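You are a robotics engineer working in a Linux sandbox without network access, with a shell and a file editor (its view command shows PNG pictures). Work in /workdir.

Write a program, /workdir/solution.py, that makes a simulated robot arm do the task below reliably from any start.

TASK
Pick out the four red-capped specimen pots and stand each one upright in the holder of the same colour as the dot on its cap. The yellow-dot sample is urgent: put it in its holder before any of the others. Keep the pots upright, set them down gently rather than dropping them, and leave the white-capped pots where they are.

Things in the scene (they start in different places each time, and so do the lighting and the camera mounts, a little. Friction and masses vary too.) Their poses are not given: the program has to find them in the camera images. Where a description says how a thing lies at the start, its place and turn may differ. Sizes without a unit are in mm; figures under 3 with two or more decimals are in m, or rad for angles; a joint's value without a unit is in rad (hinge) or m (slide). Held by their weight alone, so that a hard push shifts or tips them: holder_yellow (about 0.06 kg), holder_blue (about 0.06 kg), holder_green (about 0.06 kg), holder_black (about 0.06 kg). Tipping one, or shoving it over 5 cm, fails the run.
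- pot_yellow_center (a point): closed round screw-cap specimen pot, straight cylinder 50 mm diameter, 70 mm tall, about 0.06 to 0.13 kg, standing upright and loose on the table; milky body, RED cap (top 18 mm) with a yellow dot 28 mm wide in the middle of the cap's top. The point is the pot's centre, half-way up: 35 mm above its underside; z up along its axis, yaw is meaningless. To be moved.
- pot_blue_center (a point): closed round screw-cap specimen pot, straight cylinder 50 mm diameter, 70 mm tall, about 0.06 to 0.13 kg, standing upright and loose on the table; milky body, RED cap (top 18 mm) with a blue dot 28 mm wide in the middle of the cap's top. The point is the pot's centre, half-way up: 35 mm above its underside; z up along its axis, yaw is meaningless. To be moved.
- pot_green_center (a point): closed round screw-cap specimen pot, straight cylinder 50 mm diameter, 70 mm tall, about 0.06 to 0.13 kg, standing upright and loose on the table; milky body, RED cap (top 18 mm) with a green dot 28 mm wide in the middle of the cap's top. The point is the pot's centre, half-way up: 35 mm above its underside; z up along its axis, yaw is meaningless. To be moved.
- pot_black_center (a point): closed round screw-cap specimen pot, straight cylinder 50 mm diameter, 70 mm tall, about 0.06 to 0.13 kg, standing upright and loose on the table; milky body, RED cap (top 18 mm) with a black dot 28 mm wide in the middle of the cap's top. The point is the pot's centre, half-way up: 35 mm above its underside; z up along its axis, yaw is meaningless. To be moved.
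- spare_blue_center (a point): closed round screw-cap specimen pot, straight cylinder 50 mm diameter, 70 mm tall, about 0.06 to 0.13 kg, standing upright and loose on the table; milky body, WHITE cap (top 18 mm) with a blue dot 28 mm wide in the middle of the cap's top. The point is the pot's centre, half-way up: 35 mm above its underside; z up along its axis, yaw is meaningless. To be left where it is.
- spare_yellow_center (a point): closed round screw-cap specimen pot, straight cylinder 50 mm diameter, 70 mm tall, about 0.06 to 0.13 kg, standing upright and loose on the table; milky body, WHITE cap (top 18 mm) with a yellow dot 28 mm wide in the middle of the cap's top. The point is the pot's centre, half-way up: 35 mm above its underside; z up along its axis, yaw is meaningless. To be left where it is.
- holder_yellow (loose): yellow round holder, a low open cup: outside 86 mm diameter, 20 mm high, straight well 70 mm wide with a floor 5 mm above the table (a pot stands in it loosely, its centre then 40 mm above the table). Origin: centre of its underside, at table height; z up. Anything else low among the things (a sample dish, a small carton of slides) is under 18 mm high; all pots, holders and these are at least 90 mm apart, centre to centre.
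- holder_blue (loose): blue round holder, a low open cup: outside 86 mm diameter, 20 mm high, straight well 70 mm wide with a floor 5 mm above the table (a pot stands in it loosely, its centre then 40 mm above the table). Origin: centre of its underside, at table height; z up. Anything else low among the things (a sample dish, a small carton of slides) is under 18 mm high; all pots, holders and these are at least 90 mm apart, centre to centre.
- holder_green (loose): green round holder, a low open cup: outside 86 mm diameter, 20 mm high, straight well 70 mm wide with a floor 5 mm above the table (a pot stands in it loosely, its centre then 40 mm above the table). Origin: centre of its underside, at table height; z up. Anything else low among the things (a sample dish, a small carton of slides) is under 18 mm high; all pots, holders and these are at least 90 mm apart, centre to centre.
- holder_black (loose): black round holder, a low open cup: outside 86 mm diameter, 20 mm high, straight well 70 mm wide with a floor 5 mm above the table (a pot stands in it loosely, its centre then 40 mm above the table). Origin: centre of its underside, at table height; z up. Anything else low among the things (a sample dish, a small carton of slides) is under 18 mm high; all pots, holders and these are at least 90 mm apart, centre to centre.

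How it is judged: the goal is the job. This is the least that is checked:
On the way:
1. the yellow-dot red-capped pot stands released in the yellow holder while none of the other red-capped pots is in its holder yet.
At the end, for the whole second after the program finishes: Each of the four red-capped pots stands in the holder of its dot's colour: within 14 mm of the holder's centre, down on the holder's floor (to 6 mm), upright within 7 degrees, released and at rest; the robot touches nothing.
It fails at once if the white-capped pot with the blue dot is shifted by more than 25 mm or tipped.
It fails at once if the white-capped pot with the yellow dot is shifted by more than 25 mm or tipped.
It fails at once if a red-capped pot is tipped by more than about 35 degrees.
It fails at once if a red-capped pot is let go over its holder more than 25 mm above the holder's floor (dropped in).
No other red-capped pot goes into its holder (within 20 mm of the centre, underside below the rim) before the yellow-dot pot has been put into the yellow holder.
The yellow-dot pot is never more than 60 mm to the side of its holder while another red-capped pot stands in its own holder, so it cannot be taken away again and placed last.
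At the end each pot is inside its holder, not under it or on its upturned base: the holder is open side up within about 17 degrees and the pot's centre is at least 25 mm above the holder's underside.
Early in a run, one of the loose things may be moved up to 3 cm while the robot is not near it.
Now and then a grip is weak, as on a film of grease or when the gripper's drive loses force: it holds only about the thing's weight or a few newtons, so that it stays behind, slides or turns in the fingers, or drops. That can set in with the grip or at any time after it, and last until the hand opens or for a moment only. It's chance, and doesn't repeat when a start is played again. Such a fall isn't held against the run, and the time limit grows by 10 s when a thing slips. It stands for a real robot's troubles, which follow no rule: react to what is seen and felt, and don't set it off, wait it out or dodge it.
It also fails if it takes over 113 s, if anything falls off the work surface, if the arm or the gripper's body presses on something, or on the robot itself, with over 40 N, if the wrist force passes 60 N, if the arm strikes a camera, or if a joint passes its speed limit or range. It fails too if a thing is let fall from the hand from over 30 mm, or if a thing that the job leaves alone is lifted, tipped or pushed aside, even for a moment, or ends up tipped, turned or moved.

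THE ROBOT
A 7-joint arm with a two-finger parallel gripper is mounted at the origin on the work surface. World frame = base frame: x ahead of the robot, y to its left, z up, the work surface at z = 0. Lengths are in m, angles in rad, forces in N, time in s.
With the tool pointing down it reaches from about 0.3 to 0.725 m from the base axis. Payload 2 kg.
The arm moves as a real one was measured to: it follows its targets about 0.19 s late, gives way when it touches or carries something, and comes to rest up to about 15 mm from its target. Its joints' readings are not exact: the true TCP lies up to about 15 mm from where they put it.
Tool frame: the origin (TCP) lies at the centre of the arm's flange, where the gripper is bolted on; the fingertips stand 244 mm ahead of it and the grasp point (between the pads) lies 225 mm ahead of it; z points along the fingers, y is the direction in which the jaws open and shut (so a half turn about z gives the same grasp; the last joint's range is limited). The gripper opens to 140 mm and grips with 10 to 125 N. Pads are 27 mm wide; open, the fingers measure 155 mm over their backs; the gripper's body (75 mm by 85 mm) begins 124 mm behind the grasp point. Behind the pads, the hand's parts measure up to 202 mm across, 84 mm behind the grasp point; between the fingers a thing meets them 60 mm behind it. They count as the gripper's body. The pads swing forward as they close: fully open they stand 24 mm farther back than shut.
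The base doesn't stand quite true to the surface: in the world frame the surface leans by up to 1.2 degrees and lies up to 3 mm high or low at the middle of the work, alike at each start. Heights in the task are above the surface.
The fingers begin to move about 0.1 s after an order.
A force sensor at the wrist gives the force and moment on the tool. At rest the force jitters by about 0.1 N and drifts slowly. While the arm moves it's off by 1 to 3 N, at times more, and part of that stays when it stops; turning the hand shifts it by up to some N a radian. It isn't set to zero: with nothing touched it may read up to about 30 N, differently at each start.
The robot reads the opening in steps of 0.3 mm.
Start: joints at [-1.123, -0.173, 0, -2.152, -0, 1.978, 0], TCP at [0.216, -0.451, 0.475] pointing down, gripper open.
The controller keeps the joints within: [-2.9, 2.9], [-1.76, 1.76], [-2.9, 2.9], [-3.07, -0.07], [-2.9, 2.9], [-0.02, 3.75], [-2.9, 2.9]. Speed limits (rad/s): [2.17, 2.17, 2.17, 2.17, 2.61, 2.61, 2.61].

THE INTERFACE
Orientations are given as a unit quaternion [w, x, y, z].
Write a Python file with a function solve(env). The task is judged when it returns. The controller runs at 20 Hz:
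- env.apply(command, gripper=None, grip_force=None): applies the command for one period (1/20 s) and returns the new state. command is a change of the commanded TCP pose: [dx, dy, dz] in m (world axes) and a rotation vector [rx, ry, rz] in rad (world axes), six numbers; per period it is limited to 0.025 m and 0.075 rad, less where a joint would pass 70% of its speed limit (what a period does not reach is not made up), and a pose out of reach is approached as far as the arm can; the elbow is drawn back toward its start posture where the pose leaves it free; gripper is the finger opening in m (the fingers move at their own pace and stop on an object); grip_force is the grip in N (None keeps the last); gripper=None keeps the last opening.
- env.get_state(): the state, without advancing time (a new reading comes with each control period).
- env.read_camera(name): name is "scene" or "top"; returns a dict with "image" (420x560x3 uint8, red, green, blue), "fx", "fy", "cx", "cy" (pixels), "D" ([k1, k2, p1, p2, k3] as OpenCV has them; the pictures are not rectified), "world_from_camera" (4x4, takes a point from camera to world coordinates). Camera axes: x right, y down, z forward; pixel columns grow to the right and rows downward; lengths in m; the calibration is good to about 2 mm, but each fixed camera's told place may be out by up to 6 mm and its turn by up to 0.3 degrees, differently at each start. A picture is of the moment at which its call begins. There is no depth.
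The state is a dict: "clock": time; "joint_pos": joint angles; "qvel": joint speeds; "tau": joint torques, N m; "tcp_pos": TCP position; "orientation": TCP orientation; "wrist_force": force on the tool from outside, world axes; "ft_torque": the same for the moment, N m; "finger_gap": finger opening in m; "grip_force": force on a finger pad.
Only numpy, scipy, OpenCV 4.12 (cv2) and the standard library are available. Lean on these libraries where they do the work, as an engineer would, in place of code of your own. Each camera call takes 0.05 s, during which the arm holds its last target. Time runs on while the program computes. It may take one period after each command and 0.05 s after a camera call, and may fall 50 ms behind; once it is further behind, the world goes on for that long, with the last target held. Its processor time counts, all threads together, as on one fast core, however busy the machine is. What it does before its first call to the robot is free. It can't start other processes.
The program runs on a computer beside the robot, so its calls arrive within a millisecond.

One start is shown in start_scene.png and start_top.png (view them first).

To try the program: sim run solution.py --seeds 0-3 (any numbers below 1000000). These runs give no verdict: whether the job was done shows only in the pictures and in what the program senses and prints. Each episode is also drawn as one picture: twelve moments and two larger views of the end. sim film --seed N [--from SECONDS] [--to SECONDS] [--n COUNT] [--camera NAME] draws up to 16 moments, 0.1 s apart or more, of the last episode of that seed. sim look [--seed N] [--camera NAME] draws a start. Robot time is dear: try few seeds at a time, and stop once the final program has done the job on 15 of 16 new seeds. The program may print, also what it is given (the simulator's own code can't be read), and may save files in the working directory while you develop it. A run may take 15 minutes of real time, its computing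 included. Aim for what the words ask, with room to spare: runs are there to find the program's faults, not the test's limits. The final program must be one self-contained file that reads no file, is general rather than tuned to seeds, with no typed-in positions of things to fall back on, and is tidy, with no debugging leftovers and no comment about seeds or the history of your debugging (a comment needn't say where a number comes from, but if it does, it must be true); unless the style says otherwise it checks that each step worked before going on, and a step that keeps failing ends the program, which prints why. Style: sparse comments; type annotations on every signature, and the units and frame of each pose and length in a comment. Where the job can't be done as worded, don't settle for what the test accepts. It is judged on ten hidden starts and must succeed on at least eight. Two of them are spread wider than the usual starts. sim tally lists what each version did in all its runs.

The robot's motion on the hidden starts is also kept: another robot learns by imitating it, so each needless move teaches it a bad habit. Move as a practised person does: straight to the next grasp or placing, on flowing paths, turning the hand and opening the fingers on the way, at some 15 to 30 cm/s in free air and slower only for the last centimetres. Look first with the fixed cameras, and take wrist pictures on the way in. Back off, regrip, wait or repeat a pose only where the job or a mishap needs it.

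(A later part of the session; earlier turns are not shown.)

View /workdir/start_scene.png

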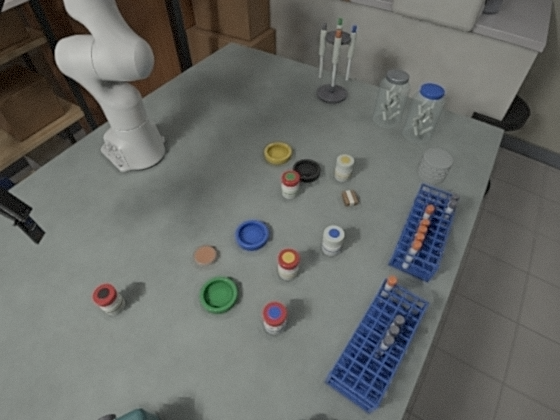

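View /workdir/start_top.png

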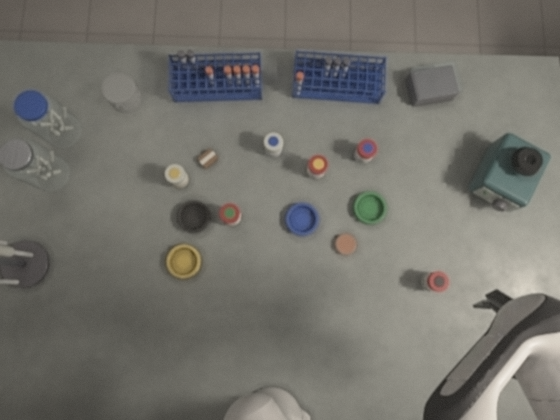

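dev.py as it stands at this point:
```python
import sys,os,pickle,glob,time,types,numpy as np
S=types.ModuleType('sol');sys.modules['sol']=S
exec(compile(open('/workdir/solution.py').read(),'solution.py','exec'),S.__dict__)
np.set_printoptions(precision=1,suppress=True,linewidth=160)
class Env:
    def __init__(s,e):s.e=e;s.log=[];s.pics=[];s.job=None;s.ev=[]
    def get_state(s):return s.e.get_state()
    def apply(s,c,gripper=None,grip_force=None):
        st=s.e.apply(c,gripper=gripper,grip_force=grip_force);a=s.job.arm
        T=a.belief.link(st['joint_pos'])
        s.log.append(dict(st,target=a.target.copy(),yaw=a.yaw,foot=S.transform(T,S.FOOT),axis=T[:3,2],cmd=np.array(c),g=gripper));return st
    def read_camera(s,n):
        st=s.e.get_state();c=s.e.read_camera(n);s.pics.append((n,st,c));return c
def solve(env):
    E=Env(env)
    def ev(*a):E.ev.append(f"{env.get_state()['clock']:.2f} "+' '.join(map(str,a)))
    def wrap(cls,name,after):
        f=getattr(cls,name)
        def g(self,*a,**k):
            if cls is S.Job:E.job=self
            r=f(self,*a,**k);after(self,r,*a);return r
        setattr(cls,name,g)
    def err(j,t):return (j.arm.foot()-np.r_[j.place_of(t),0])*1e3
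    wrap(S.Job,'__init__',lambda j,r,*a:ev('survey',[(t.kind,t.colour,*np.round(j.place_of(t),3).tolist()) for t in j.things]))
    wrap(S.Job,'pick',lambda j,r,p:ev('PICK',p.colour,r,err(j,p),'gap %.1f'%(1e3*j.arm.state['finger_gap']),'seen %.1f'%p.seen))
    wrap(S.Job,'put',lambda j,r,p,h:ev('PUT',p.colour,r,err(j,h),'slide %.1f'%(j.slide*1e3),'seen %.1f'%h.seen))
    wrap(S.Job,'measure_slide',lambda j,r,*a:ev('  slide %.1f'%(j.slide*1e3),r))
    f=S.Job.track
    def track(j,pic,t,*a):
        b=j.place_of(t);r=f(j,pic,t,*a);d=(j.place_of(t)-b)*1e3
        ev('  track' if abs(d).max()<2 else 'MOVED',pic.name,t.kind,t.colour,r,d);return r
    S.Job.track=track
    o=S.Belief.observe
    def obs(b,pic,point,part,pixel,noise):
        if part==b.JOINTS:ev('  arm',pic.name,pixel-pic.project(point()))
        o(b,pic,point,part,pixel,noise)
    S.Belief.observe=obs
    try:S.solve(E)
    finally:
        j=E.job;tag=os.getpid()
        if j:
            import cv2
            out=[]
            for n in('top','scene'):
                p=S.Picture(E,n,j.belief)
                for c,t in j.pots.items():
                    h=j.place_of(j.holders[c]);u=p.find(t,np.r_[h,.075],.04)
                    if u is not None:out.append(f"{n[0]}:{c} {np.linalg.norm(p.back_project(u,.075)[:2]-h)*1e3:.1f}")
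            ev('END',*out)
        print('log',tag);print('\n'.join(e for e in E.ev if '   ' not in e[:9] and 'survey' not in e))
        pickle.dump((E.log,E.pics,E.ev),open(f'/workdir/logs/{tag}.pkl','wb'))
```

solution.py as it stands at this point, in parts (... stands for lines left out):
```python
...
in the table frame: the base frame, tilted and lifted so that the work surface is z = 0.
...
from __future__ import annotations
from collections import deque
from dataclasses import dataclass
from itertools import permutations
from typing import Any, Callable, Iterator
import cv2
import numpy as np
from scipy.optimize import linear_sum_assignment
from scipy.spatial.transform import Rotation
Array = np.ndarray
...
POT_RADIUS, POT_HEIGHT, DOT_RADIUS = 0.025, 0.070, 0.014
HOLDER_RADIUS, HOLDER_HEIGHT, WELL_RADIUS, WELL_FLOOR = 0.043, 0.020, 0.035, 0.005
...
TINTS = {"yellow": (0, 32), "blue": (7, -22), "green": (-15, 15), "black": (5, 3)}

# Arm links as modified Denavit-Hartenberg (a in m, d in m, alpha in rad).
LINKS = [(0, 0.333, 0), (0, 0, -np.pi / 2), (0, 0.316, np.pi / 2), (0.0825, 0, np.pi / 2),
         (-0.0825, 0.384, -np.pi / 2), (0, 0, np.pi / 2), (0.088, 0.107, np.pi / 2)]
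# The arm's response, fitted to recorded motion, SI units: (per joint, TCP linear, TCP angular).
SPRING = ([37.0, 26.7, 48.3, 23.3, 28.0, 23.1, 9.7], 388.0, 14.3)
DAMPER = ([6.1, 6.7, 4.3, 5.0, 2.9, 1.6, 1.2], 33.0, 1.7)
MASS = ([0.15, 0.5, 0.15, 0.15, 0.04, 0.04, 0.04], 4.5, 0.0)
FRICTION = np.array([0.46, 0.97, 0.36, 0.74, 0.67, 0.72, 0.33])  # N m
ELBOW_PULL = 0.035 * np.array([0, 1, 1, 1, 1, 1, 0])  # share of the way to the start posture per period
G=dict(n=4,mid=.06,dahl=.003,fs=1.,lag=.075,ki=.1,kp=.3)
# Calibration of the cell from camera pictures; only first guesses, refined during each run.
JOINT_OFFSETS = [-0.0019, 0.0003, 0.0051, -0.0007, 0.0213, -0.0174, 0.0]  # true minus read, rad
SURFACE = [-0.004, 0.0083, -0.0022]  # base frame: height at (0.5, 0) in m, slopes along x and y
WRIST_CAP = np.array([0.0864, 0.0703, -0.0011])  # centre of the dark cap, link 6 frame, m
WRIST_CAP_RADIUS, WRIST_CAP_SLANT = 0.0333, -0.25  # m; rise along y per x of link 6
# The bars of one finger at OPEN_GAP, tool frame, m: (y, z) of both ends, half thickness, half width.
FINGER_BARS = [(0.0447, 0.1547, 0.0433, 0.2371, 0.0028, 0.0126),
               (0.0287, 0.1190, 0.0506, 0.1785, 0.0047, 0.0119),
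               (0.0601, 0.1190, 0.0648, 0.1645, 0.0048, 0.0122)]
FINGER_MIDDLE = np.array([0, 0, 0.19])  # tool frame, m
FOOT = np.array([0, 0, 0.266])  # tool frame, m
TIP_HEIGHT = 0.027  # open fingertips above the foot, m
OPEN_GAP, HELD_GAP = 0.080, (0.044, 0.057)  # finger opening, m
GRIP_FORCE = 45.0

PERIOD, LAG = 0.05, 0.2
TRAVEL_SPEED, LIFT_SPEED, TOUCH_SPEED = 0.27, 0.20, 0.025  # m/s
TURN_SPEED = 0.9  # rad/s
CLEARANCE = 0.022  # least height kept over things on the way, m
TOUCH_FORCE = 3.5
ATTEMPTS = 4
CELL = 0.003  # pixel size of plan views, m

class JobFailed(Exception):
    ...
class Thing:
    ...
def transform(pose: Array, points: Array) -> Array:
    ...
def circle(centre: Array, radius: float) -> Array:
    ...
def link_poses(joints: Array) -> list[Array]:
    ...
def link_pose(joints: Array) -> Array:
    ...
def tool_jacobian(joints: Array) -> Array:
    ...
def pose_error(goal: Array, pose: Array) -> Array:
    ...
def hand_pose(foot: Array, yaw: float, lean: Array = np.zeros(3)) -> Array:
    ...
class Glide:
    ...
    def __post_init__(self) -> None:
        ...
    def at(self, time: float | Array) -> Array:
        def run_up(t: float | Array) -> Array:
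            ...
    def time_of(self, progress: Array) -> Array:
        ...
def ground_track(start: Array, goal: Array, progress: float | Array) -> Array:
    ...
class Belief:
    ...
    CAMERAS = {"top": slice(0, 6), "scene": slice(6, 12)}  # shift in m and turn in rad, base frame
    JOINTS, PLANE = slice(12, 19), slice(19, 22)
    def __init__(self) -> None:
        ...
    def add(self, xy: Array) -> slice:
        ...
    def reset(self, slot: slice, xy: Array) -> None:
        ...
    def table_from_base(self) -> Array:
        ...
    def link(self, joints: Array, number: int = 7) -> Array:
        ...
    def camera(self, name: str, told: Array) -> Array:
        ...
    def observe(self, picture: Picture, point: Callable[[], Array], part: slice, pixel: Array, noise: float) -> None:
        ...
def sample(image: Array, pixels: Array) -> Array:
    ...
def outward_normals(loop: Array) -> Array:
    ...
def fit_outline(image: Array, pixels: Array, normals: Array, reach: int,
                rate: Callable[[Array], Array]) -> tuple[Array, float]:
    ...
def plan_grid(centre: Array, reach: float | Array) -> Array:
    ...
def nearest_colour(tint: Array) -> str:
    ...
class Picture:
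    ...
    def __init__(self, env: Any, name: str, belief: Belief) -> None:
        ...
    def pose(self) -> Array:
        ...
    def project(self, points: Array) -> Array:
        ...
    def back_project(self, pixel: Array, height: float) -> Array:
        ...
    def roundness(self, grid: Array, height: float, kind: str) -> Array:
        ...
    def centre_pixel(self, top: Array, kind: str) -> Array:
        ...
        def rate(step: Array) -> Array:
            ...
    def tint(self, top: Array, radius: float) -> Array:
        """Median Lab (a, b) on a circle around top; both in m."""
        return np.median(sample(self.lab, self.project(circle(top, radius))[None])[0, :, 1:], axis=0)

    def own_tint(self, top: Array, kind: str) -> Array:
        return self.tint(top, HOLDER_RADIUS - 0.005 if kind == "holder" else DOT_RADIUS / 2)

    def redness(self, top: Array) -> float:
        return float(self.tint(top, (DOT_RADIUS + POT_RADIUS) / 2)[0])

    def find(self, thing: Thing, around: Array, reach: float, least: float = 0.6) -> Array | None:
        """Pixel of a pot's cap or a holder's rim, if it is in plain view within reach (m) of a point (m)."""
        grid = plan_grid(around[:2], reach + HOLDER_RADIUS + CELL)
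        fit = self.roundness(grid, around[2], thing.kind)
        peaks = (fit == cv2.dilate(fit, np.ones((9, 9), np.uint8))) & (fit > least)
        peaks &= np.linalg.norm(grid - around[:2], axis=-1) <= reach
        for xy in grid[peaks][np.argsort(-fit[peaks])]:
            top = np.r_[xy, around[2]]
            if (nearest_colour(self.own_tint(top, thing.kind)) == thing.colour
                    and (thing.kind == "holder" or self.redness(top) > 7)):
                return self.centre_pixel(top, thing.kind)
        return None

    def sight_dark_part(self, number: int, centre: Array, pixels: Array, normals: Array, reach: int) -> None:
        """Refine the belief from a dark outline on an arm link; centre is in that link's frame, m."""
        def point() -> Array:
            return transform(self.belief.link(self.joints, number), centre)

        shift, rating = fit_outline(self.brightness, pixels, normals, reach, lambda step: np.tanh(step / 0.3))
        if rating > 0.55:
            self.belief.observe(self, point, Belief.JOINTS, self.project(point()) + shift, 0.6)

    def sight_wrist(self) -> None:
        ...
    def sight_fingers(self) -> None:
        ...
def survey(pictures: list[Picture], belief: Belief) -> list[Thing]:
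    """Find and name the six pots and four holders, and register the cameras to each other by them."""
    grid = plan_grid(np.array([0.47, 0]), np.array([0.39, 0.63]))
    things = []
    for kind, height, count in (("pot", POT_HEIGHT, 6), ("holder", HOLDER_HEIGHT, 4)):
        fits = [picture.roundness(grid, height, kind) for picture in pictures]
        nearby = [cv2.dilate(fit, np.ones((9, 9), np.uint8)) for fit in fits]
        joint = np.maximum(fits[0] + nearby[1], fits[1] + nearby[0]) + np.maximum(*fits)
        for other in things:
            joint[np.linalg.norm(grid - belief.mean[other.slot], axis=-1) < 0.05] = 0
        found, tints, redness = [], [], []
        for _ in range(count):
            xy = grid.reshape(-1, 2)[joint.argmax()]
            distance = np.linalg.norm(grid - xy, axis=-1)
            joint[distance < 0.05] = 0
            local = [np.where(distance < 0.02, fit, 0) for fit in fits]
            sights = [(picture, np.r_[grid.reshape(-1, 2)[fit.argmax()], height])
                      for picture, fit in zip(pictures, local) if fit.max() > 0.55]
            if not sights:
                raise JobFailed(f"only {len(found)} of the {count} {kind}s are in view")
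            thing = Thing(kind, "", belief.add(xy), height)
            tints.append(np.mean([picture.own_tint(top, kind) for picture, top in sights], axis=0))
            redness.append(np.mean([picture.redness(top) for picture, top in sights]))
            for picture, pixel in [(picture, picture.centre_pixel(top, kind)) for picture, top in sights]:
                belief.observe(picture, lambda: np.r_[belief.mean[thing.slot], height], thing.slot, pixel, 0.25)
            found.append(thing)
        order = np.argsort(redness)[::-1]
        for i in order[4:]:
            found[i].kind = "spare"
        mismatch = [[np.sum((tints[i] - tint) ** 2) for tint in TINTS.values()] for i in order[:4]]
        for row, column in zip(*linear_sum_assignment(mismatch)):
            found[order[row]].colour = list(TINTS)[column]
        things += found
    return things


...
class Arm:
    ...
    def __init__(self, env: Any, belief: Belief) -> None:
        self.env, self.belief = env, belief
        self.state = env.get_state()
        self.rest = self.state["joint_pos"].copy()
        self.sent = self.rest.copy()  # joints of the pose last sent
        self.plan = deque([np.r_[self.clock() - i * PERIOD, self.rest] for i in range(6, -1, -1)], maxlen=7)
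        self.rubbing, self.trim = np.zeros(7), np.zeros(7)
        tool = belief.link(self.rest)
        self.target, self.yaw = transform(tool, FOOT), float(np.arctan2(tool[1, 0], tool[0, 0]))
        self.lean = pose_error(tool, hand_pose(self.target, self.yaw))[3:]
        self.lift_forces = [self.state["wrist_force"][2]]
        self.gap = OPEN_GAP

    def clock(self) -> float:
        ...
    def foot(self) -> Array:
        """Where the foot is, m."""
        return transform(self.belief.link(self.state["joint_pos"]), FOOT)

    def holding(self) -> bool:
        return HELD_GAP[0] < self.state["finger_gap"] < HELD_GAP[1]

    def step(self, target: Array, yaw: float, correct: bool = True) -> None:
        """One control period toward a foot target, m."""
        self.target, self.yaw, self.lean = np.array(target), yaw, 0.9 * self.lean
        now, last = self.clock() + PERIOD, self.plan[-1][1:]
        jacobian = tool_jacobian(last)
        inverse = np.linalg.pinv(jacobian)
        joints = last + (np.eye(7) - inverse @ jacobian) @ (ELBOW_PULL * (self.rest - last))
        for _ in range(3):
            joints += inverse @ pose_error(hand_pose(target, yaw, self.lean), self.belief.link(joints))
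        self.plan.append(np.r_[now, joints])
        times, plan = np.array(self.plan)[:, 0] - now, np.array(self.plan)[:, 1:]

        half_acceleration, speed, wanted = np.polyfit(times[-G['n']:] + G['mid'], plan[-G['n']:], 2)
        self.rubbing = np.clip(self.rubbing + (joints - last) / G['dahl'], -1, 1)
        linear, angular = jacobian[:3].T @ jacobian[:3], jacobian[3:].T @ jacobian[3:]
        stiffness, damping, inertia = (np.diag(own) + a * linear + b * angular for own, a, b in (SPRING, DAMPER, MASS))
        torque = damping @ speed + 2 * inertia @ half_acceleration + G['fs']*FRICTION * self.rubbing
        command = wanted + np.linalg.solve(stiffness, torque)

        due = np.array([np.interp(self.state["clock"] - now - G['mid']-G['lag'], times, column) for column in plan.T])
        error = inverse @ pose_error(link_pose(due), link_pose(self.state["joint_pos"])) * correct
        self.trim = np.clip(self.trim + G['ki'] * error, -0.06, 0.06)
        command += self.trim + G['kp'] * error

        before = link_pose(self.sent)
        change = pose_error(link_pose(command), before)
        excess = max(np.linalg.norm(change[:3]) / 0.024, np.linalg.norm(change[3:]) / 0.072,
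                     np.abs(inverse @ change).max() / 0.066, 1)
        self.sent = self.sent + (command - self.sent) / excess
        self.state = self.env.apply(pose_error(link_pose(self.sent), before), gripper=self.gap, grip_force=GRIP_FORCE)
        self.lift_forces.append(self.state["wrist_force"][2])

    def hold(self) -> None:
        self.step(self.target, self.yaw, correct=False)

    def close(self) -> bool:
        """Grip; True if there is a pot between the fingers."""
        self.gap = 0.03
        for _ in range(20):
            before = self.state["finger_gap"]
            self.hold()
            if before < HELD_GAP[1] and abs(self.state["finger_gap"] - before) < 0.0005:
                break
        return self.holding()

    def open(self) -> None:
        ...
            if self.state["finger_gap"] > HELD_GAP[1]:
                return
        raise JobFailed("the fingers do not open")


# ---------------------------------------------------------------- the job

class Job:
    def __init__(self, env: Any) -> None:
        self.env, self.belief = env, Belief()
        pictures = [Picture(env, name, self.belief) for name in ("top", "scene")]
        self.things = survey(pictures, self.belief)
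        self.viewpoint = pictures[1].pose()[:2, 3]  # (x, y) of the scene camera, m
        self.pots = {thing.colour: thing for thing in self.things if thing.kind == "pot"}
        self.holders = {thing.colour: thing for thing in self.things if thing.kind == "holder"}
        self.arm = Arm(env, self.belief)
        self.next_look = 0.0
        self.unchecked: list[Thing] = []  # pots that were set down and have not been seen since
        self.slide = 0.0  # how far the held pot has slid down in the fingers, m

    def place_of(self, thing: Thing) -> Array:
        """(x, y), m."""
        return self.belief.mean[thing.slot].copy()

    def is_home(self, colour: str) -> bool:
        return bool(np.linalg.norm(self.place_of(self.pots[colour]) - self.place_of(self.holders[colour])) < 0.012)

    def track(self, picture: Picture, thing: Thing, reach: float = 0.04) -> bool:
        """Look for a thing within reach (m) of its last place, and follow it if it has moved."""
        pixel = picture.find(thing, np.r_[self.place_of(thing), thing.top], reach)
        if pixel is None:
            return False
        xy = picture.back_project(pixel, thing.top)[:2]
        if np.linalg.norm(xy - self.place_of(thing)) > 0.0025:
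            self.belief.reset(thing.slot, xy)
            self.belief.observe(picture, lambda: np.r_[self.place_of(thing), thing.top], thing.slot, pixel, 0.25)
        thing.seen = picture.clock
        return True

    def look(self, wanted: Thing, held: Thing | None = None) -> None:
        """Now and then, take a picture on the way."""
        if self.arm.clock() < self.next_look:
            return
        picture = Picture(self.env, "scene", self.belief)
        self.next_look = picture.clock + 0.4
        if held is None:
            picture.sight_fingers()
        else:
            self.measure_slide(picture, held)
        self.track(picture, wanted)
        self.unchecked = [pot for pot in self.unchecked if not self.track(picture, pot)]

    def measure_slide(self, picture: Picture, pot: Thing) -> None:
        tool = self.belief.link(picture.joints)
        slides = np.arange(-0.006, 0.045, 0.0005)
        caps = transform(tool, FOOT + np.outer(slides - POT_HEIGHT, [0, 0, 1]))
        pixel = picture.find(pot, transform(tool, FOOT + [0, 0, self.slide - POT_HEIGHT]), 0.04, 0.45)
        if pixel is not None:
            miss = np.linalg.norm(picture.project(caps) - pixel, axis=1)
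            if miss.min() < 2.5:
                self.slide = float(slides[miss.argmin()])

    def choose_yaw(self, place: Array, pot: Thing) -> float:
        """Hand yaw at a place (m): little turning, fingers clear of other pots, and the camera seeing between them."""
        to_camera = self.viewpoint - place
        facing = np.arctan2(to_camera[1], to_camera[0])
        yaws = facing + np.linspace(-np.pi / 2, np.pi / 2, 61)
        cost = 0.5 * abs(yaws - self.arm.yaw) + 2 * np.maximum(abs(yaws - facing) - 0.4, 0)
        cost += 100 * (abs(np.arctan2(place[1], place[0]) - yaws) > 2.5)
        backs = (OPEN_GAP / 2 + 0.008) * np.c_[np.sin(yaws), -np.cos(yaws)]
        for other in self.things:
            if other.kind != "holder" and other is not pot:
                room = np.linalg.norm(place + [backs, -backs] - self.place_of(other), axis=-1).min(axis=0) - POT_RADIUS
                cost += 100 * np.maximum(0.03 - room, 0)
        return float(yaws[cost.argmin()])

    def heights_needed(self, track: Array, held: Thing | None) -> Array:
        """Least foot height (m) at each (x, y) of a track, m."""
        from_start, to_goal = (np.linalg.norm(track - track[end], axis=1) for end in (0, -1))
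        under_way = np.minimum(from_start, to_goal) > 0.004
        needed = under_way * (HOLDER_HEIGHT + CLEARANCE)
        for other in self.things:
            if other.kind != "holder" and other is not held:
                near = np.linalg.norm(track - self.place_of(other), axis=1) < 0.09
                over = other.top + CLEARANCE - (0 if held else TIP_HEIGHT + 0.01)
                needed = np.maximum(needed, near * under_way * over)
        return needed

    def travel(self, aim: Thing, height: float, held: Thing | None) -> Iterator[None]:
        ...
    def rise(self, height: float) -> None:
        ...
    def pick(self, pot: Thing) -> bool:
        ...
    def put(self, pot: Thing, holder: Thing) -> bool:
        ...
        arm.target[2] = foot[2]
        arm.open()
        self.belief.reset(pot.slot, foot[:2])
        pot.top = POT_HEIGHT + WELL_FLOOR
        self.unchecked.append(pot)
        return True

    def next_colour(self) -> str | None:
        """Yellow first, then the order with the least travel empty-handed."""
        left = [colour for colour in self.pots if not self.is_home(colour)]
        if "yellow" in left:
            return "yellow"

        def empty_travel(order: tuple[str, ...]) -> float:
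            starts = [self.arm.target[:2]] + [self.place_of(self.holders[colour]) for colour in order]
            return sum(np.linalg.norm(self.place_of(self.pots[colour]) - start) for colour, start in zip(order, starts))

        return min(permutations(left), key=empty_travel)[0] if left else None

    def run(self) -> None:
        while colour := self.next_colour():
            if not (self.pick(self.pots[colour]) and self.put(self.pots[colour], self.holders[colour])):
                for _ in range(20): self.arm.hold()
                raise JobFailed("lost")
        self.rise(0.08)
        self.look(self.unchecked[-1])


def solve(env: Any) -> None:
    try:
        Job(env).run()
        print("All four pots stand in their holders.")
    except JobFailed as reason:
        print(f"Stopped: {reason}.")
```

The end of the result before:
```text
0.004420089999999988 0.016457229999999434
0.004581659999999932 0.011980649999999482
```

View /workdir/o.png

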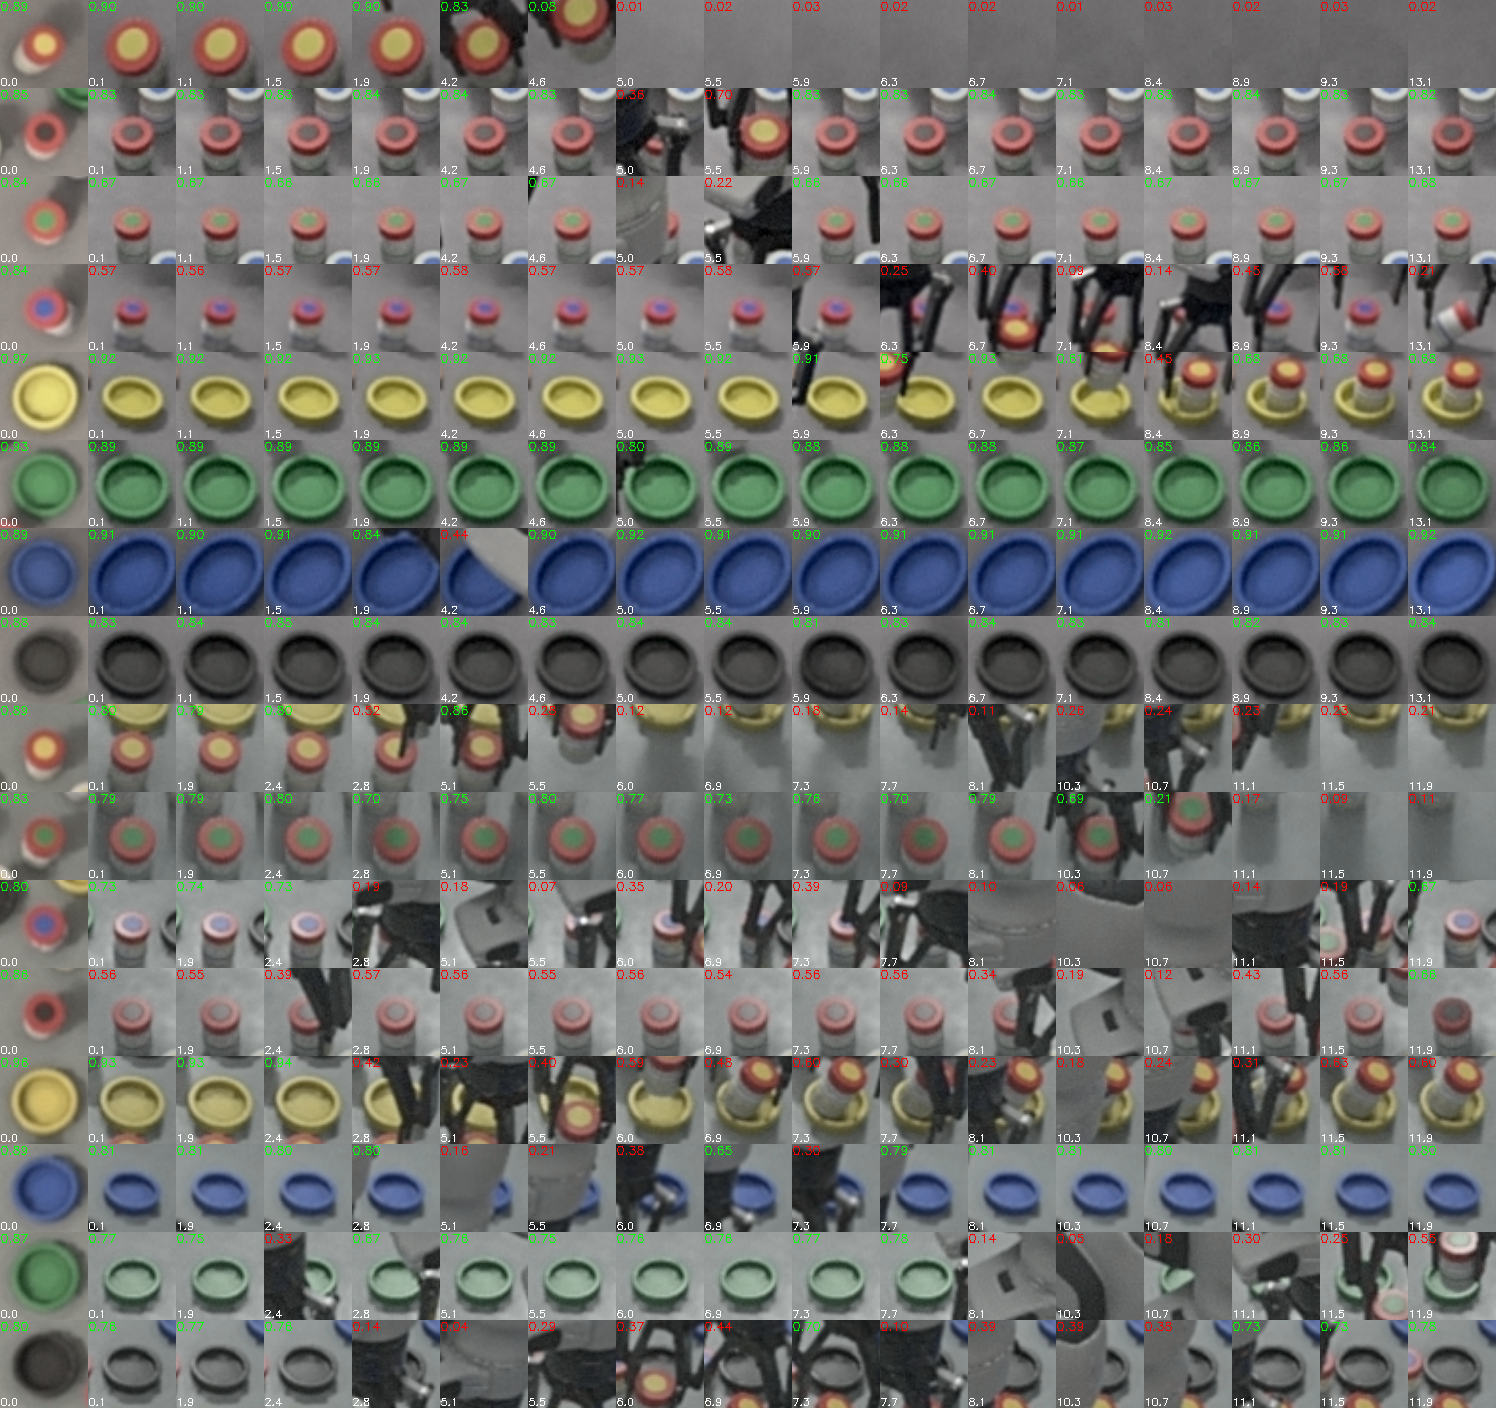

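```bash
cd /workdir; python3 - <<'E'
s=open('solution.py').read()
def rep(a,b):
    global s
    assert a in s,a
    s=s.replace(a,b)
rep("G=dict(n=4,mid=.06,dahl=.003,fs=1.,lag=.075,ki=.1,kp=.3)\n","")
rep("MASS = ([0.15, 0.5, 0.15, 0.15, 0.04, 0.04, 0.04], 4.5, 0.0)","MASS = ([0.25, 0.6, 0.05, 0.0, 0.06, 0.04, 0.05], 4.5, 0.0)")
rep("times[-G['n']:] + G['mid'], plan[-G['n']:]","times[-4:] + SMOOTHING, plan[-4:]")
rep("G['dahl']","0.003");rep("G['fs']*","");rep("now - G['mid']-G['lag']","now - LAG");rep("G['ki']","0.1");rep("G['kp']","0.4")
rep("PERIOD, LAG = 0.05, 0.2","PERIOD, SMOOTHING, LAG = 0.05, 0.06, 0.145\nLOOK_EVERY = 0.35")
rep("correct: bool = True) -> None:\n        \"\"\"One control period toward a foot target, m.\"\"\"","correct: bool = True, ahead: float = 0.0) -> None:\n        \"\"\"One control period toward a foot target (m), optionally running ahead by some time.\"\"\"")
rep("command = wanted + np","command = wanted + ahead * speed + np")
a=s.index("    def find(self");b=s.index("    def sight_dark_part")
s=s[:a]+'''    def looks_like(self, thing: Thing, top: Array) -> bool:
        tint = self.own_tint(top, thing.kind)
        if nearest_colour(tint) != thing.colour:
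            return False
        if thing.kind == "holder":
            return True
        cap = self.cap_tint(top)
        return bool((cap[0] > 7) == (thing.kind == "pot") and np.linalg.norm(cap - tint) > 7)

    def find(self, thing: Thing, around: Array, reach: float) -> tuple[Array, float] | None:
        """Pixel and roundness of a thing's cap or rim, if it shows within reach (m) of a point (m)."""
        grid = plan_grid(around[:2], reach + HOLDER_RADIUS + CELL)
        fit = self.roundness(grid, around[2], thing.kind)
        peaks = (fit == cv2.dilate(fit, np.ones((9, 9), np.uint8))) & (fit > (0.58 if thing.kind == "holder" else 0.45))
        peaks &= np.linalg.norm(grid - around[:2], axis=-1) <= reach
        for i in np.argsort(-fit[peaks]):
            top = np.r_[grid[peaks][i], around[2]]
            if self.looks_like(thing, top):
                return self.centre_pixel(top, thing.kind), float(fit[peaks][i])
        return None

'''+s[b:]
rep('''    def redness(self, top: Array) -> float:
        return float(self.tint(top, (DOT_RADIUS + POT_RADIUS) / 2)[0])''','''    def cap_tint(self, top: Array) -> Array:
        return self.tint(top, (DOT_RADIUS + POT_RADIUS) / 2)''')
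rep("picture.redness(top)","picture.cap_tint(top)[0]")
rep('''found[i].kind = "spare"''','''found[i].kind, found[i].colour = "spare", nearest_colour(tints[i])''')
rep("if fit.max() > 0.55]","if fit.max() > 0.5]")
rep('''    def close(self) -> bool:''','''    def brake(self) -> None:
        """Come to rest from the present motion."""
        for _ in range(6):
            self.step(self.target + 0.6 * self.velocity * PERIOD, self.yaw)

    def push(self) -> float:
        """Upward force on the hand (N), counted from the readings of the last two seconds."""
        return float(np.mean(self.lift_forces[-2:]) - np.median(self.lift_forces[-40:]))

    def close(self) -> bool:''')
rep('''        self.target, self.yaw, self.lean = np.array(target), yaw, 0.9 * self.lean
        now, last = self.clock() + PERIOD, self.plan[-1][1:]
''','''        now, last = self.clock() + PERIOD, self.plan[-1][1:]
        self.velocity = (target - self.target) / (now - self.plan[-1][0])
        self.target, self.yaw, self.lean = np.array(target), yaw, 0.9 * self.lean
''')
rep("        self.lift_forces = [","        self.velocity = np.zeros(3)\n        self.lift_forces = [")
a=s.index("class Job:");b=s.index("    def choose_yaw")
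s=s[:a]+'''class Job:
    def __init__(self, env: Any) -> None:
        self.env, self.belief = env, Belief()
        pictures = [Picture(env, name, self.belief) for name in ("top", "scene")]
        self.things = survey(pictures, self.belief)
        self.viewpoint = pictures[1].pose()[:2, 3]  # (x, y) of the scene camera, m
        self.pots = {thing.colour: thing for thing in self.things if thing.kind == "pot"}
        self.holders = {thing.colour: thing for thing in self.things if thing.kind == "holder"}
        self.arm = Arm(env, self.belief)
        self.looked = dict.fromkeys(Belief.CAMERAS, 0.0)  # clock at each camera's last picture
        self.held: Thing | None = None
        self.slide = 0.0  # how far the held pot has slid down in the fingers, m

    def place_of(self, thing: Thing) -> Array:
        """(x, y), m."""
        return self.belief.mean[thing.slot].copy()

    def is_home(self, colour: str) -> bool:
        return bool(np.linalg.norm(self.place_of(self.pots[colour]) - self.place_of(self.holders[colour])) < 0.013)

    def track(self, picture: Picture, thing: Thing, reach: float = 0.04) -> bool:
        """Look for a thing within reach (m) of its last place, and follow it if it has moved."""
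        sighting = picture.find(thing, np.r_[self.place_of(thing), thing.top], reach)
        if sighting is None:
            return False
        pixel, fit = sighting
        xy = picture.back_project(pixel, thing.top)[:2]
        if np.linalg.norm(xy - self.place_of(thing)) > (0.003 if fit > 0.7 else 0.006):
            self.belief.reset(thing.slot, xy)
            self.belief.observe(picture, lambda: np.r_[self.place_of(thing), thing.top], thing.slot, pixel, 0.25)
        thing.seen = picture.clock
        return True

    def look(self, name: str) -> Picture:
        """Take a picture and bring the arm's calibration, the held pot and the other things up to date."""
        picture = Picture(self.env, name, self.belief)
        self.looked[name] = picture.clock
        if name == "top":
            picture.sight_wrist()
        elif self.held:
            self.measure_slide(picture)
        else:
            picture.sight_fingers()
        for thing in self.things:
            if thing is not self.held:
                self.track(picture, thing)
        return picture

    def measure_slide(self, picture: Picture) -> bool:
        tool = self.belief.link(picture.joints)
        slides = np.arange(-0.006, 0.046, 0.0005)
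        caps = transform(tool, FOOT + np.outer(slides - POT_HEIGHT, [0, 0, 1]))
        sighting = picture.find(self.held, transform(tool, FOOT + [0, 0, self.slide - POT_HEIGHT]), 0.05)
        if sighting is None:
            return False
        miss = np.linalg.norm(picture.project(caps) - sighting[0], axis=1)
        if miss.min() < 2.5:
            self.slide = max(float(slides[miss.argmin()]), 0.0)
        return True

'''+s[b:]
a=s.index("    def heights_needed");b=s.index("    def next_colour")
s=s[:a]+'''    def heights_needed(self, track: Array) -> Array:
        """Least foot height (m) at each (x, y) of a track, m."""
        from_start, to_goal = (np.linalg.norm(track - track[end], axis=1) for end in (0, -1))
        needed = np.full(len(track), HOLDER_HEIGHT + CLEARANCE)
        for other in self.things:
            if other.kind != "holder" and other is not self.held:
                near = np.linalg.norm(track - self.place_of(other), axis=1) < 0.085
                needed = np.maximum(needed, near * (other.top + CLEARANCE - (0 if self.held else TIP_HEIGHT + 0.01)))
        return needed * (np.minimum(from_start, to_goal) > 0.003)

    def travel(self, aim: Thing, height: float) -> Iterator[None]:
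        """One flowing move up, across and down to a foot height (m) at a thing; yields after each period."""
        arm = self.arm
        start, start_yaw, goal = arm.target, arm.yaw, self.place_of(aim)
        yaw = self.choose_yaw(goal, self.held or aim)
        shares = np.linspace(0, 1, 201)
        needed = self.heights_needed(ground_track(start[:2], goal, shares))
        cruise = max(needed.max(), HOLDER_HEIGHT + CLEARANCE) + 0.02
        slow = 0.02 if self.held else 0.0  # the last stretch, into the well, m
        drop = cruise - height - slow
        across = Glide(max(np.linalg.norm(goal - start[:2]) / TRAVEL_SPEED, abs(yaw - start_yaw) / TURN_SPEED,
                           (start[2] - cruise) / LIFT_SPEED), 0.55)
        up = Glide((cruise - start[2]) / LIFT_SPEED, 0.35) if cruise > start[2] else across
        down, last = Glide(drop / LIFT_SPEED, 0.45), Glide(slow / SETTLE_SPEED, 0.3)
        passing = across.time_of(shares)
        rising, falling = needed > start[2], needed > height
        set_off = np.max(up.time_of((needed[rising] - start[2]) / (cruise - start[2])) - passing[rising], initial=0)
        sink_at = set_off + np.max(passing[falling] - down.time_of((cruise - needed[falling]) / drop),
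                                   initial=across.duration - down.duration / 2)
        sinking = down.duration + (last.cruise if slow else 0)
        began, time, sag = arm.clock(), 0.0, 0.0
        while time < sink_at + sinking:
            elapsed = arm.clock() + PERIOD - began - time
            drift = self.place_of(aim) - goal
            goal = goal + drift * min(0.5, 0.005 / (np.linalg.norm(drift) + 1e-9))
            if time > sink_at and np.linalg.norm(drift) > 0.005:
                sink_at += elapsed
            time += elapsed
            sag += np.clip(0.3 * (self.slide - sag), -0.004, 0.004)
            share = across.at(time - set_off)
            z = (start[2] + (cruise - start[2]) * up.at(time) + sag - drop * down.at(time - sink_at)
                 - slow * last.at(time - sink_at - down.duration + last.ramp))
            camera = None
            if z > 0.03 + sag and began + time > max(self.looked.values()) + LOOK_EVERY:
                arriving = time > sink_at - LOOK_EVERY
                camera = "top" if not arriving and began + time > self.looked["top"] + 2 * LOOK_EVERY else "scene"
            arm.step(np.r_[ground_track(start[:2], goal, share), z], start_yaw + (yaw - start_yaw) * share,
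                     ahead=PERIOD / 2 if camera else 0.0)
            yield
            if camera:
                self.look(camera)

    def shift(self, goal: Array) -> None:
        """Move the foot straight to a point, m."""
        start, began = self.arm.target, self.arm.clock()
        glide = Glide(np.linalg.norm(goal - start) / LIFT_SPEED, 0.35)
        while (time := self.arm.clock() - began) < glide.duration:
            self.arm.step(start + (goal - start) * glide.at(time + PERIOD), self.arm.yaw)

    def rise_and_look(self) -> list[Picture]:
        self.shift(np.r_[self.arm.target[:2], max(self.arm.target[2], 0.1 + self.slide)])
        return [self.look(name) for name in ("scene", "top")]

    def find_again(self, pot: Thing) -> None:
        """Find a pot that is not where it was expected, drawing the arm out of the view if need be."""
        self.held, self.slide, pot.top = None, 0.0, POT_HEIGHT
        self.arm.open()
        for _ in range(3):
            if any(self.track(picture, pot, 0.15) for picture in self.rise_and_look()):
                return
            aside = Rotation.from_euler("z", -0.3 * np.sign(self.arm.target[1]))
            self.shift(aside.apply(self.arm.target))
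        raise JobFailed(f"the {pot.colour}-dot pot is not standing anywhere in view")

    def pick(self, pot: Thing) -> bool:
        """Go to a pot and grip it."""
        arm = self.arm
        for _ in self.travel(pot, pot.top - POT_HEIGHT):
            if arm.target[2] < 0.06 and arm.push() > 2 * TOUCH_FORCE:
                arm.back_off()
                self.find_again(pot)
                return False
        for _ in range(20):
            arm.step(arm.target, arm.yaw)
            if np.linalg.norm(arm.foot() - arm.target) < 0.0025:
                break
        if not arm.close():
            self.find_again(pot)
            return False
        self.held = pot
        return True

    def lower_into(self, holder: Thing) -> float | None:
        """Carry the held pot to a holder and down until it touches; the foot's height (m) then, or None if lost."""
        arm = self.arm
        for _ in self.travel(holder, WELL_FLOOR + 0.002):
            if not arm.holding():
                return None
            if arm.velocity[2] < 0 and arm.foot()[2] < 0.055 and arm.push() > 1.5 * TOUCH_FORCE:
                return float(arm.foot()[2])
        while arm.push() < TOUCH_FORCE and arm.target[2] > WELL_FLOOR - 0.008:
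            arm.step(arm.target - [0, 0, TOUCH_SPEED * PERIOD], arm.yaw)
            if not arm.holding():
                return None
        return float(arm.foot()[2])

    def put(self, pot: Thing, holder: Thing) -> None:
        """Stand the held pot in its holder; if it is lost on the way, find it again."""
        arm = self.arm
        for _ in range(ATTEMPTS):
            height = self.lower_into(holder)
            if height is None:
                self.belief.reset(pot.slot, arm.foot()[:2])
                arm.brake()
                return self.find_again(pot)
            arm.back_off()
            if height - self.slide > WELL_FLOOR + 0.007:
                self.look("scene")
            if height - self.slide <= WELL_FLOOR + 0.007:
                self.belief.reset(pot.slot, arm.foot()[:2])
                arm.open()
                self.held, self.slide, pot.top, pot.seen = None, 0.0, POT_HEIGHT + WELL_FLOOR, -1.0
                return None
            stopped_at = arm.foot()[:2]
            self.rise_and_look()
            if np.linalg.norm(self.place_of(holder) - stopped_at) < 0.006:
                self.slide = height - WELL_FLOOR
        raise JobFailed(f"the {pot.colour}-dot pot does not go down into its holder")

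'''+s[b:]
rep('''    def push(self)''','''    def back_off(self) -> None:
        """Stop pressing down on whatever the hand has met."""
        self.target = np.r_[self.target[:2], self.foot()[2]]
        self.plan.extend(np.r_[self.clock() - i * PERIOD, self.state["joint_pos"]] for i in range(6, -1, -1))

    def push(self)''')
rep("TRAVEL_SPEED, LIFT_SPEED, TOUCH_SPEED = 0.27, 0.20, 0.025","TRAVEL_SPEED, LIFT_SPEED, SETTLE_SPEED, TOUCH_SPEED = 0.26, 0.20, 0.06, 0.025")
a=s.index("    def run(self)");b=s.index("def solve")
s=s[:a]+'''    def run(self) -> None:
        tries = dict.fromkeys(self.pots, 0)
        while colour := self.next_colour():
            tries[colour] += 1
            if tries[colour] > ATTEMPTS:
                raise JobFailed(f"the {colour}-dot pot could not be placed in {ATTEMPTS} tries")
            if self.pick(self.pots[colour]):
                self.put(self.pots[colour], self.holders[colour])
            if self.next_colour() is None:
                self.rise_and_look()
                for pot in self.pots.values():
                    if pot.seen < 0:
                        self.find_again(pot)


'''+s[b:]
open('solution.py','w').write(s)
s=open('dev.py').read()
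rep("p.back_project(u,.075)","p.back_project(u[0],.075)")
rep("wrap(S.Job,'put',lambda j,r,p,h:ev('PUT',p.colour,r,err(j,h),","wrap(S.Job,'find_again',lambda j,r,p:ev('FOUND',p.colour,j.place_of(p)*1e3))\n    wrap(S.Job,'lower_into',lambda j,r,h:ev('PUT',h.colour,r is not None,err(j,h),")
rep("ev('  track' if abs(d).max()<2 else 'MOVED',pic.name,t.kind,t.colour,r,d);return r","if abs(d).max()>2:ev('MOVED',pic.name,t.kind,t.colour,d,'last seen %.1f'%sn)\n        return r")
rep("b=j.place_of(t);","b=j.place_of(t);sn=t.seen;")
open('dev.py','w').write(s)
E
sed -i 's/t-.135,t,T/t-.145,t,T/' pl.py; sim run dev.py --seeds 0-3
```

```text
seed 0: ran (29.02 s, 0.12 s of it while the program computed)
  peaks (forces smoothed over 0.04 s; joint_speed as a share of its limit): {'wrist_N': 7.12, 'joint_speed': 0.42}
  printed:
    All four pots stand in their holders.
    log 32751
    0.42 MOVED scene holder green [ 2.9 -6.5] last seen 0.0
    0.82 MOVED top holder green [-2.9  6.5] last seen 0.4
    1.22 MOVED scene holder green [ 3.5 -6.2] last seen 0.8
    1.62 MOVED top holder green [-3.3  6.1] last seen 1.2
    2.02 MOVED scene holder green [ 3.3 -6.6] last seen 1.6
    2.42 MOVED top holder green [-3.4  6.7] last seen 2.0
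    3.92 PICK yellow True [ 0.2 -1.   2. ] gap 48.7 seen 3.2
    4.32 MOVED top pot blue [ 9.3 13.4] last seen 2.4
    4.52 PUT yellow False [ 41.  -99.1  53.5] slide 0.0 seen 3.2
    5.72 MOVED scene pot yellow [ 0.2 -5.9] last seen 3.2
    5.72 MOVED scene holder green [ 3.2 -6.4] last seen 4.3
    5.72 MOVED scene holder black [ 12.9 -16.1] last seen 4.3
    5.77 MOVED top holder yellow [-3.5 -0.7] last seen 5.7
    5.77 MOVED top holder black [-13.5  17.6] last seen 5.7
    5.77 FOUND yellow [667.7 -20.7]
    6.17 MOVED scene holder yellow [3.5 0.6] last seen 5.7
    6.17 MOVED scene holder green [-3.2  6.3] last seen 5.7
    6.17 MOVED scene holder black [  6.  -24.4] last seen 5.7
    6.57 MOVED scene holder green [ 3.4 -6.4] last seen 6.1
    7.42 PICK yellow True [0.8 0.3 1.3] gap 48.7 seen 6.5
    7.82 MOVED top holder green [-3.4  6.5] last seen 6.5
    7.82 MOVED top holder black [-5.8 23.8] last seen 6.1
    9.57 PUT yellow True [-0.1  0.5  5. ] slide 0.0 seen 8.5
    10.42 MOVED scene holder green [ 3.4 -6.4] last seen 8.5
    10.77 MOVED scene holder blue [ 7.3 -0.2] last seen 10.0
    10.77 MOVED scene holder green [-3.1  6.4] last seen 10.4
    11.12 MOVED scene holder blue [-7.7  1.5] last seen 10.7
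    11.52 MOVED scene spare yellow [4.6 5.7] last seen 11.1
    12.22 PICK green True [ 1.2 -0.3  2.2] gap 48.7 seen 11.5
    13.77 MOVED scene spare yellow [-5.2 -5.8] last seen 11.5
    14.87 MOVED scene holder green [ 2.8 -6.5] last seen 14.5
    15.77 PUT green True [-0.8 -0.2  4.7] slide 1.0 seen 14.8
    18.32 PICK black True [ 1.  -0.1  2.1] gap 48.7 seen 17.5
    21.47 PUT black True [-0.3 -0.1  3.3] slide 3.0 seen 20.3
    23.57 PICK blue True [1.6 0.4 1.3] gap 48.7 seen 22.8
    26.52 PUT blue True [-1.1  0.3  6. ] slide 1.5 seen 25.5
    27.62 MOVED top holder green [-3.2  5.1] last seen 14.8
    27.72 END t:yellow 1.3 t:green 5.2 t:blue 2.1 t:black 0.4 s:yellow 1.5 s:green 6.1 s:blue 1.1 s:black 0.4
seed 1: ran (29.04 s, 0.09 s of it while the program computed)
  peaks (forces smoothed over 0.04 s; joint_speed as a share of its limit): {'wrist_N': 7.44, 'joint_speed': 0.53}
  printed:
    All four pots stand in their holders.
    log 32753
    2.04 MOVED scene holder blue [ 2.5 -2.4] last seen 1.6
    2.99 PICK yellow True [-0.3 -0.   1.4] gap 48.7 seen 2.0
    3.79 MOVED scene holder blue [-2.3  2.2] last seen 2.0
    7.19 PUT yellow True [ 0.1 -1.2  3.4] slide 0.0 seen 6.0
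    8.49 MOVED scene holder black [ 1.9 -3.3] last seen 8.1
    8.89 MOVED scene holder black [-2.   3.4] last seen 8.4
    9.64 PICK blue True [1.1 0.5 1.8] gap 48.7 seen 8.8
    11.14 MOVED scene holder black [ 2.2 -3.1] last seen 10.7
    11.49 MOVED top holder black [-2.2  2.9] last seen 11.1
    11.89 MOVED scene holder black [ 2.  -3.3] last seen 11.4
    12.24 MOVED top holder black [-1.6  3.4] last seen 11.8
    14.64 PUT blue True [0.9 1.1 7. ] slide 0.0 seen 13.7
    16.29 MOVED scene holder blue [-9.1  1.4] last seen 15.4
    16.69 MOVED top pot yellow [ 1.2 -2.8] last seen 16.2
    16.69 MOVED top holder blue [ 8.6 -1.3] last seen 16.2
    17.09 MOVED scene holder green [ 3.1 -4.5] last seen 16.6
    17.49 MOVED scene holder green [-2.8  4.5] last seen 17.0
    17.49 MOVED scene holder blue [-10.3   1.2] last seen 16.6
    17.49 MOVED scene holder black [ 1.5 -3.6] last seen 17.0
    18.34 PICK green True [1.  0.1 0.9] gap 48.7 seen 17.4
    18.74 MOVED top holder blue [10.8 -1.2] last seen 17.4
    18.74 MOVED top holder black [-10.4  -1. ] last seen 17.4
    19.14 MOVED scene holder blue [-10.6   1.5] last seen 18.7
    19.14 MOVED scene holder black [10.2  2.2] last seen 18.7
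    19.54 MOVED scene holder blue [ 9.2 -0.9] last seen 19.1
    20.34 MOVED scene holder blue [-7.3  0.9] last seen 19.5
    21.54 PUT green True [0.  0.1 6.6] slide 2.5 seen 20.3
    22.04 MOVED top holder blue [ 8.5 -1.4] last seen 20.3
    22.44 MOVED scene holder blue [-10.8   1.4] last seen 22.0
    23.74 PICK black True [ 1.4 -0.9  0.2] gap 48.7 seen 22.8
    24.14 MOVED top holder blue [10.8 -1.6] last seen 22.8
    24.54 MOVED scene holder blue [-11.1   1.7] last seen 24.1
    26.54 PUT black True [-0.8  1.   5.6] slide 1.5 seen 25.3
    27.64 MOVED top holder blue [11.2 -1.7] last seen 27.5
    27.74 END t:yellow 2.7 t:black 2.0 t:blue 2.4 s:black 0.9 s:green 1.1 s:blue 2.7
seed 2: ran (27.1 s, 0.15 s of it while the program computed)
  peaks (forces smoothed over 0.04 s; joint_speed as a share of its limit): {'wrist_N': 8.33, 'joint_speed': 0.5}
  printed:
    All four pots stand in their holders.
    log 32754
    0.45 MOVED scene holder blue [-0.3 -3.6] last seen 0.0
    0.45 MOVED scene holder black [ 2.  -4.5] last seen 0.0
    0.85 MOVED top holder blue [-0.2  3.9] last seen 0.4
    0.85 MOVED top holder black [-2.5  4.6] last seen 0.4
    1.20 MOVED scene pot green [ 9.1 27.5] last seen 0.8
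    1.20 MOVED scene holder blue [-2.4 -2.1] last seen 0.8
    1.20 MOVED scene holder black [ 2.2 -4.3] last seen 0.8
    1.60 MOVED scene holder blue [3.6 1.3] last seen 1.1
    1.60 MOVED scene holder black [-1.   3.6] last seen 1.1
    2.90 PICK yellow True [-0.5 -0.4  1.1] gap 48.7 seen 1.9
    7.40 PUT yellow True [ 0.6 -0.6  2.9] slide 0.0 seen 6.3
    8.35 MOVED scene holder blue [-3.1 -1. ] last seen 7.9
    9.10 MOVED scene holder blue [3.3 1.1] last seen 8.7
    9.10 MOVED scene holder black [ 3.  -3.8] last seen 8.7
    10.15 PICK blue True [-0.1  1.5  2. ] gap 48.7 seen 9.1
    10.55 MOVED top holder black [-3.7  3.9] last seen 9.1
    10.90 MOVED scene holder black [ 2.3 -4.2] last seen 10.5
    11.25 MOVED scene holder blue [-1.2 -7.6] last seen 10.8
    11.25 MOVED scene holder black [2.4 1.9] last seen 10.8
    12.45 PUT blue True [-0.1 -0.7  6.7] slide 2.0 seen 11.2
    14.55 PICK green True [0.2 0.4 1.1] gap 48.7 seen 13.7
    15.35 MOVED scene holder black [-4.3  2.3] last seen 13.7
    15.75 MOVED top holder blue [-3.   7.1] last seen 11.2
    16.15 MOVED scene holder green [ -2.  -13.1] last seen 15.7
    16.15 MOVED scene holder black [ 2.8 -3.9] last seen 15.3
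    16.55 MOVED scene holder black [-2.8  4. ] last seen 16.1
    16.95 MOVED scene holder green [ 2.1 12.8] last seen 16.1
    18.25 PUT green True [ 0.1 -0.   4.2] slide 0.5 seen 16.9
    18.80 MOVED top holder blue [3.1 0.7] last seen 15.7
    21.75 PICK black True [ 0.3 -0.   1.2] gap 48.7 seen 20.8
    22.55 MOVED scene holder black [ 3.  -3.8] last seen 22.1
    22.95 MOVED scene holder black [-2.8  3.7] last seen 22.5
    23.35 MOVED scene holder black [ 2.8 -3.9] last seen 22.9
    24.60 PUT black True [ 0.4 -0.5  4.9] slide 2.5 seen 23.3
    25.80 END t:yellow 1.8 t:green 1.0 t:blue 9.1 s:yellow 2.4 s:black 2.3 s:blue 9.3
seed 3: ran (27.48 s, 0.18 s of it while the program computed)
  peaks (forces smoothed over 0.04 s; joint_speed as a share of its limit): {'wrist_N': 7.24, 'joint_speed': 0.52}
  printed:
    All four pots stand in their holders.
    log 32759
    3.82 PICK yellow True [-0.1 -0.1  1.1] gap 48.7 seen 2.8
    4.57 MOVED scene holder green [ 1.1 -5.9] last seen 2.8
    4.97 MOVED scene holder green [-0.9  5.5] last seen 4.5
    6.62 PUT yellow True [ 0.4 -0.7  5. ] slide 0.0 seen 5.7
    8.82 PICK black True [0.8 0.3 1.2] gap 48.7 seen 7.9
    12.27 PUT black True [0.1 0.  6.2] slide 2.5 seen 10.7
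    14.42 PICK green True [ 0.2 -1.1  0.9] gap 48.7 seen 13.5
    15.17 MOVED scene holder black [-3.2  2.2] last seen 13.5
    15.87 MOVED scene holder black [ 2.9 -1.6] last seen 15.5
    17.57 PUT green True [ 0.4 -0.3  4.3] slide 0.0 seen 15.5
    18.92 MOVED scene holder black [-6.3  5. ] last seen 18.5
    19.32 MOVED scene holder black [ 6.1 -4.5] last seen 18.9
    20.47 PICK blue True [-0.6  0.1  2. ] gap 48.7 seen 19.3
    20.87 MOVED top holder black [ 0.6 -3.7] last seen 19.3
    21.27 MOVED scene holder black [-6.5  8.1] last seen 20.8
    21.67 MOVED top holder black [ 6.2 -5.9] last seen 21.2
    22.07 MOVED scene holder black [-2.2  2.8] last seen 21.6
    22.87 MOVED scene holder black [-3.   3.8] last seen 22.0
    24.92 PUT blue True [ 0.5 -0.1  6.1] slide 3.5 seen 23.6
    26.02 MOVED top holder black [ 5.5 -6.8] last seen 25.9
    26.12 END t:green 0.8 t:yellow 1.8 t:black 0.9 s:green 1.6 s:yellow 2.3 s:black 1.3 s:blue 2.7
seed 0 drawn, picture: /workdir/pics/film_40_0.png
seed 1 drawn, picture: /workdir/pics/film_40_1.png
seed 2 drawn, picture: /workdir/pics/film_40_2.png
seed 3 drawn, picture: /workdir/pics/film_40_3.png
4 run
```

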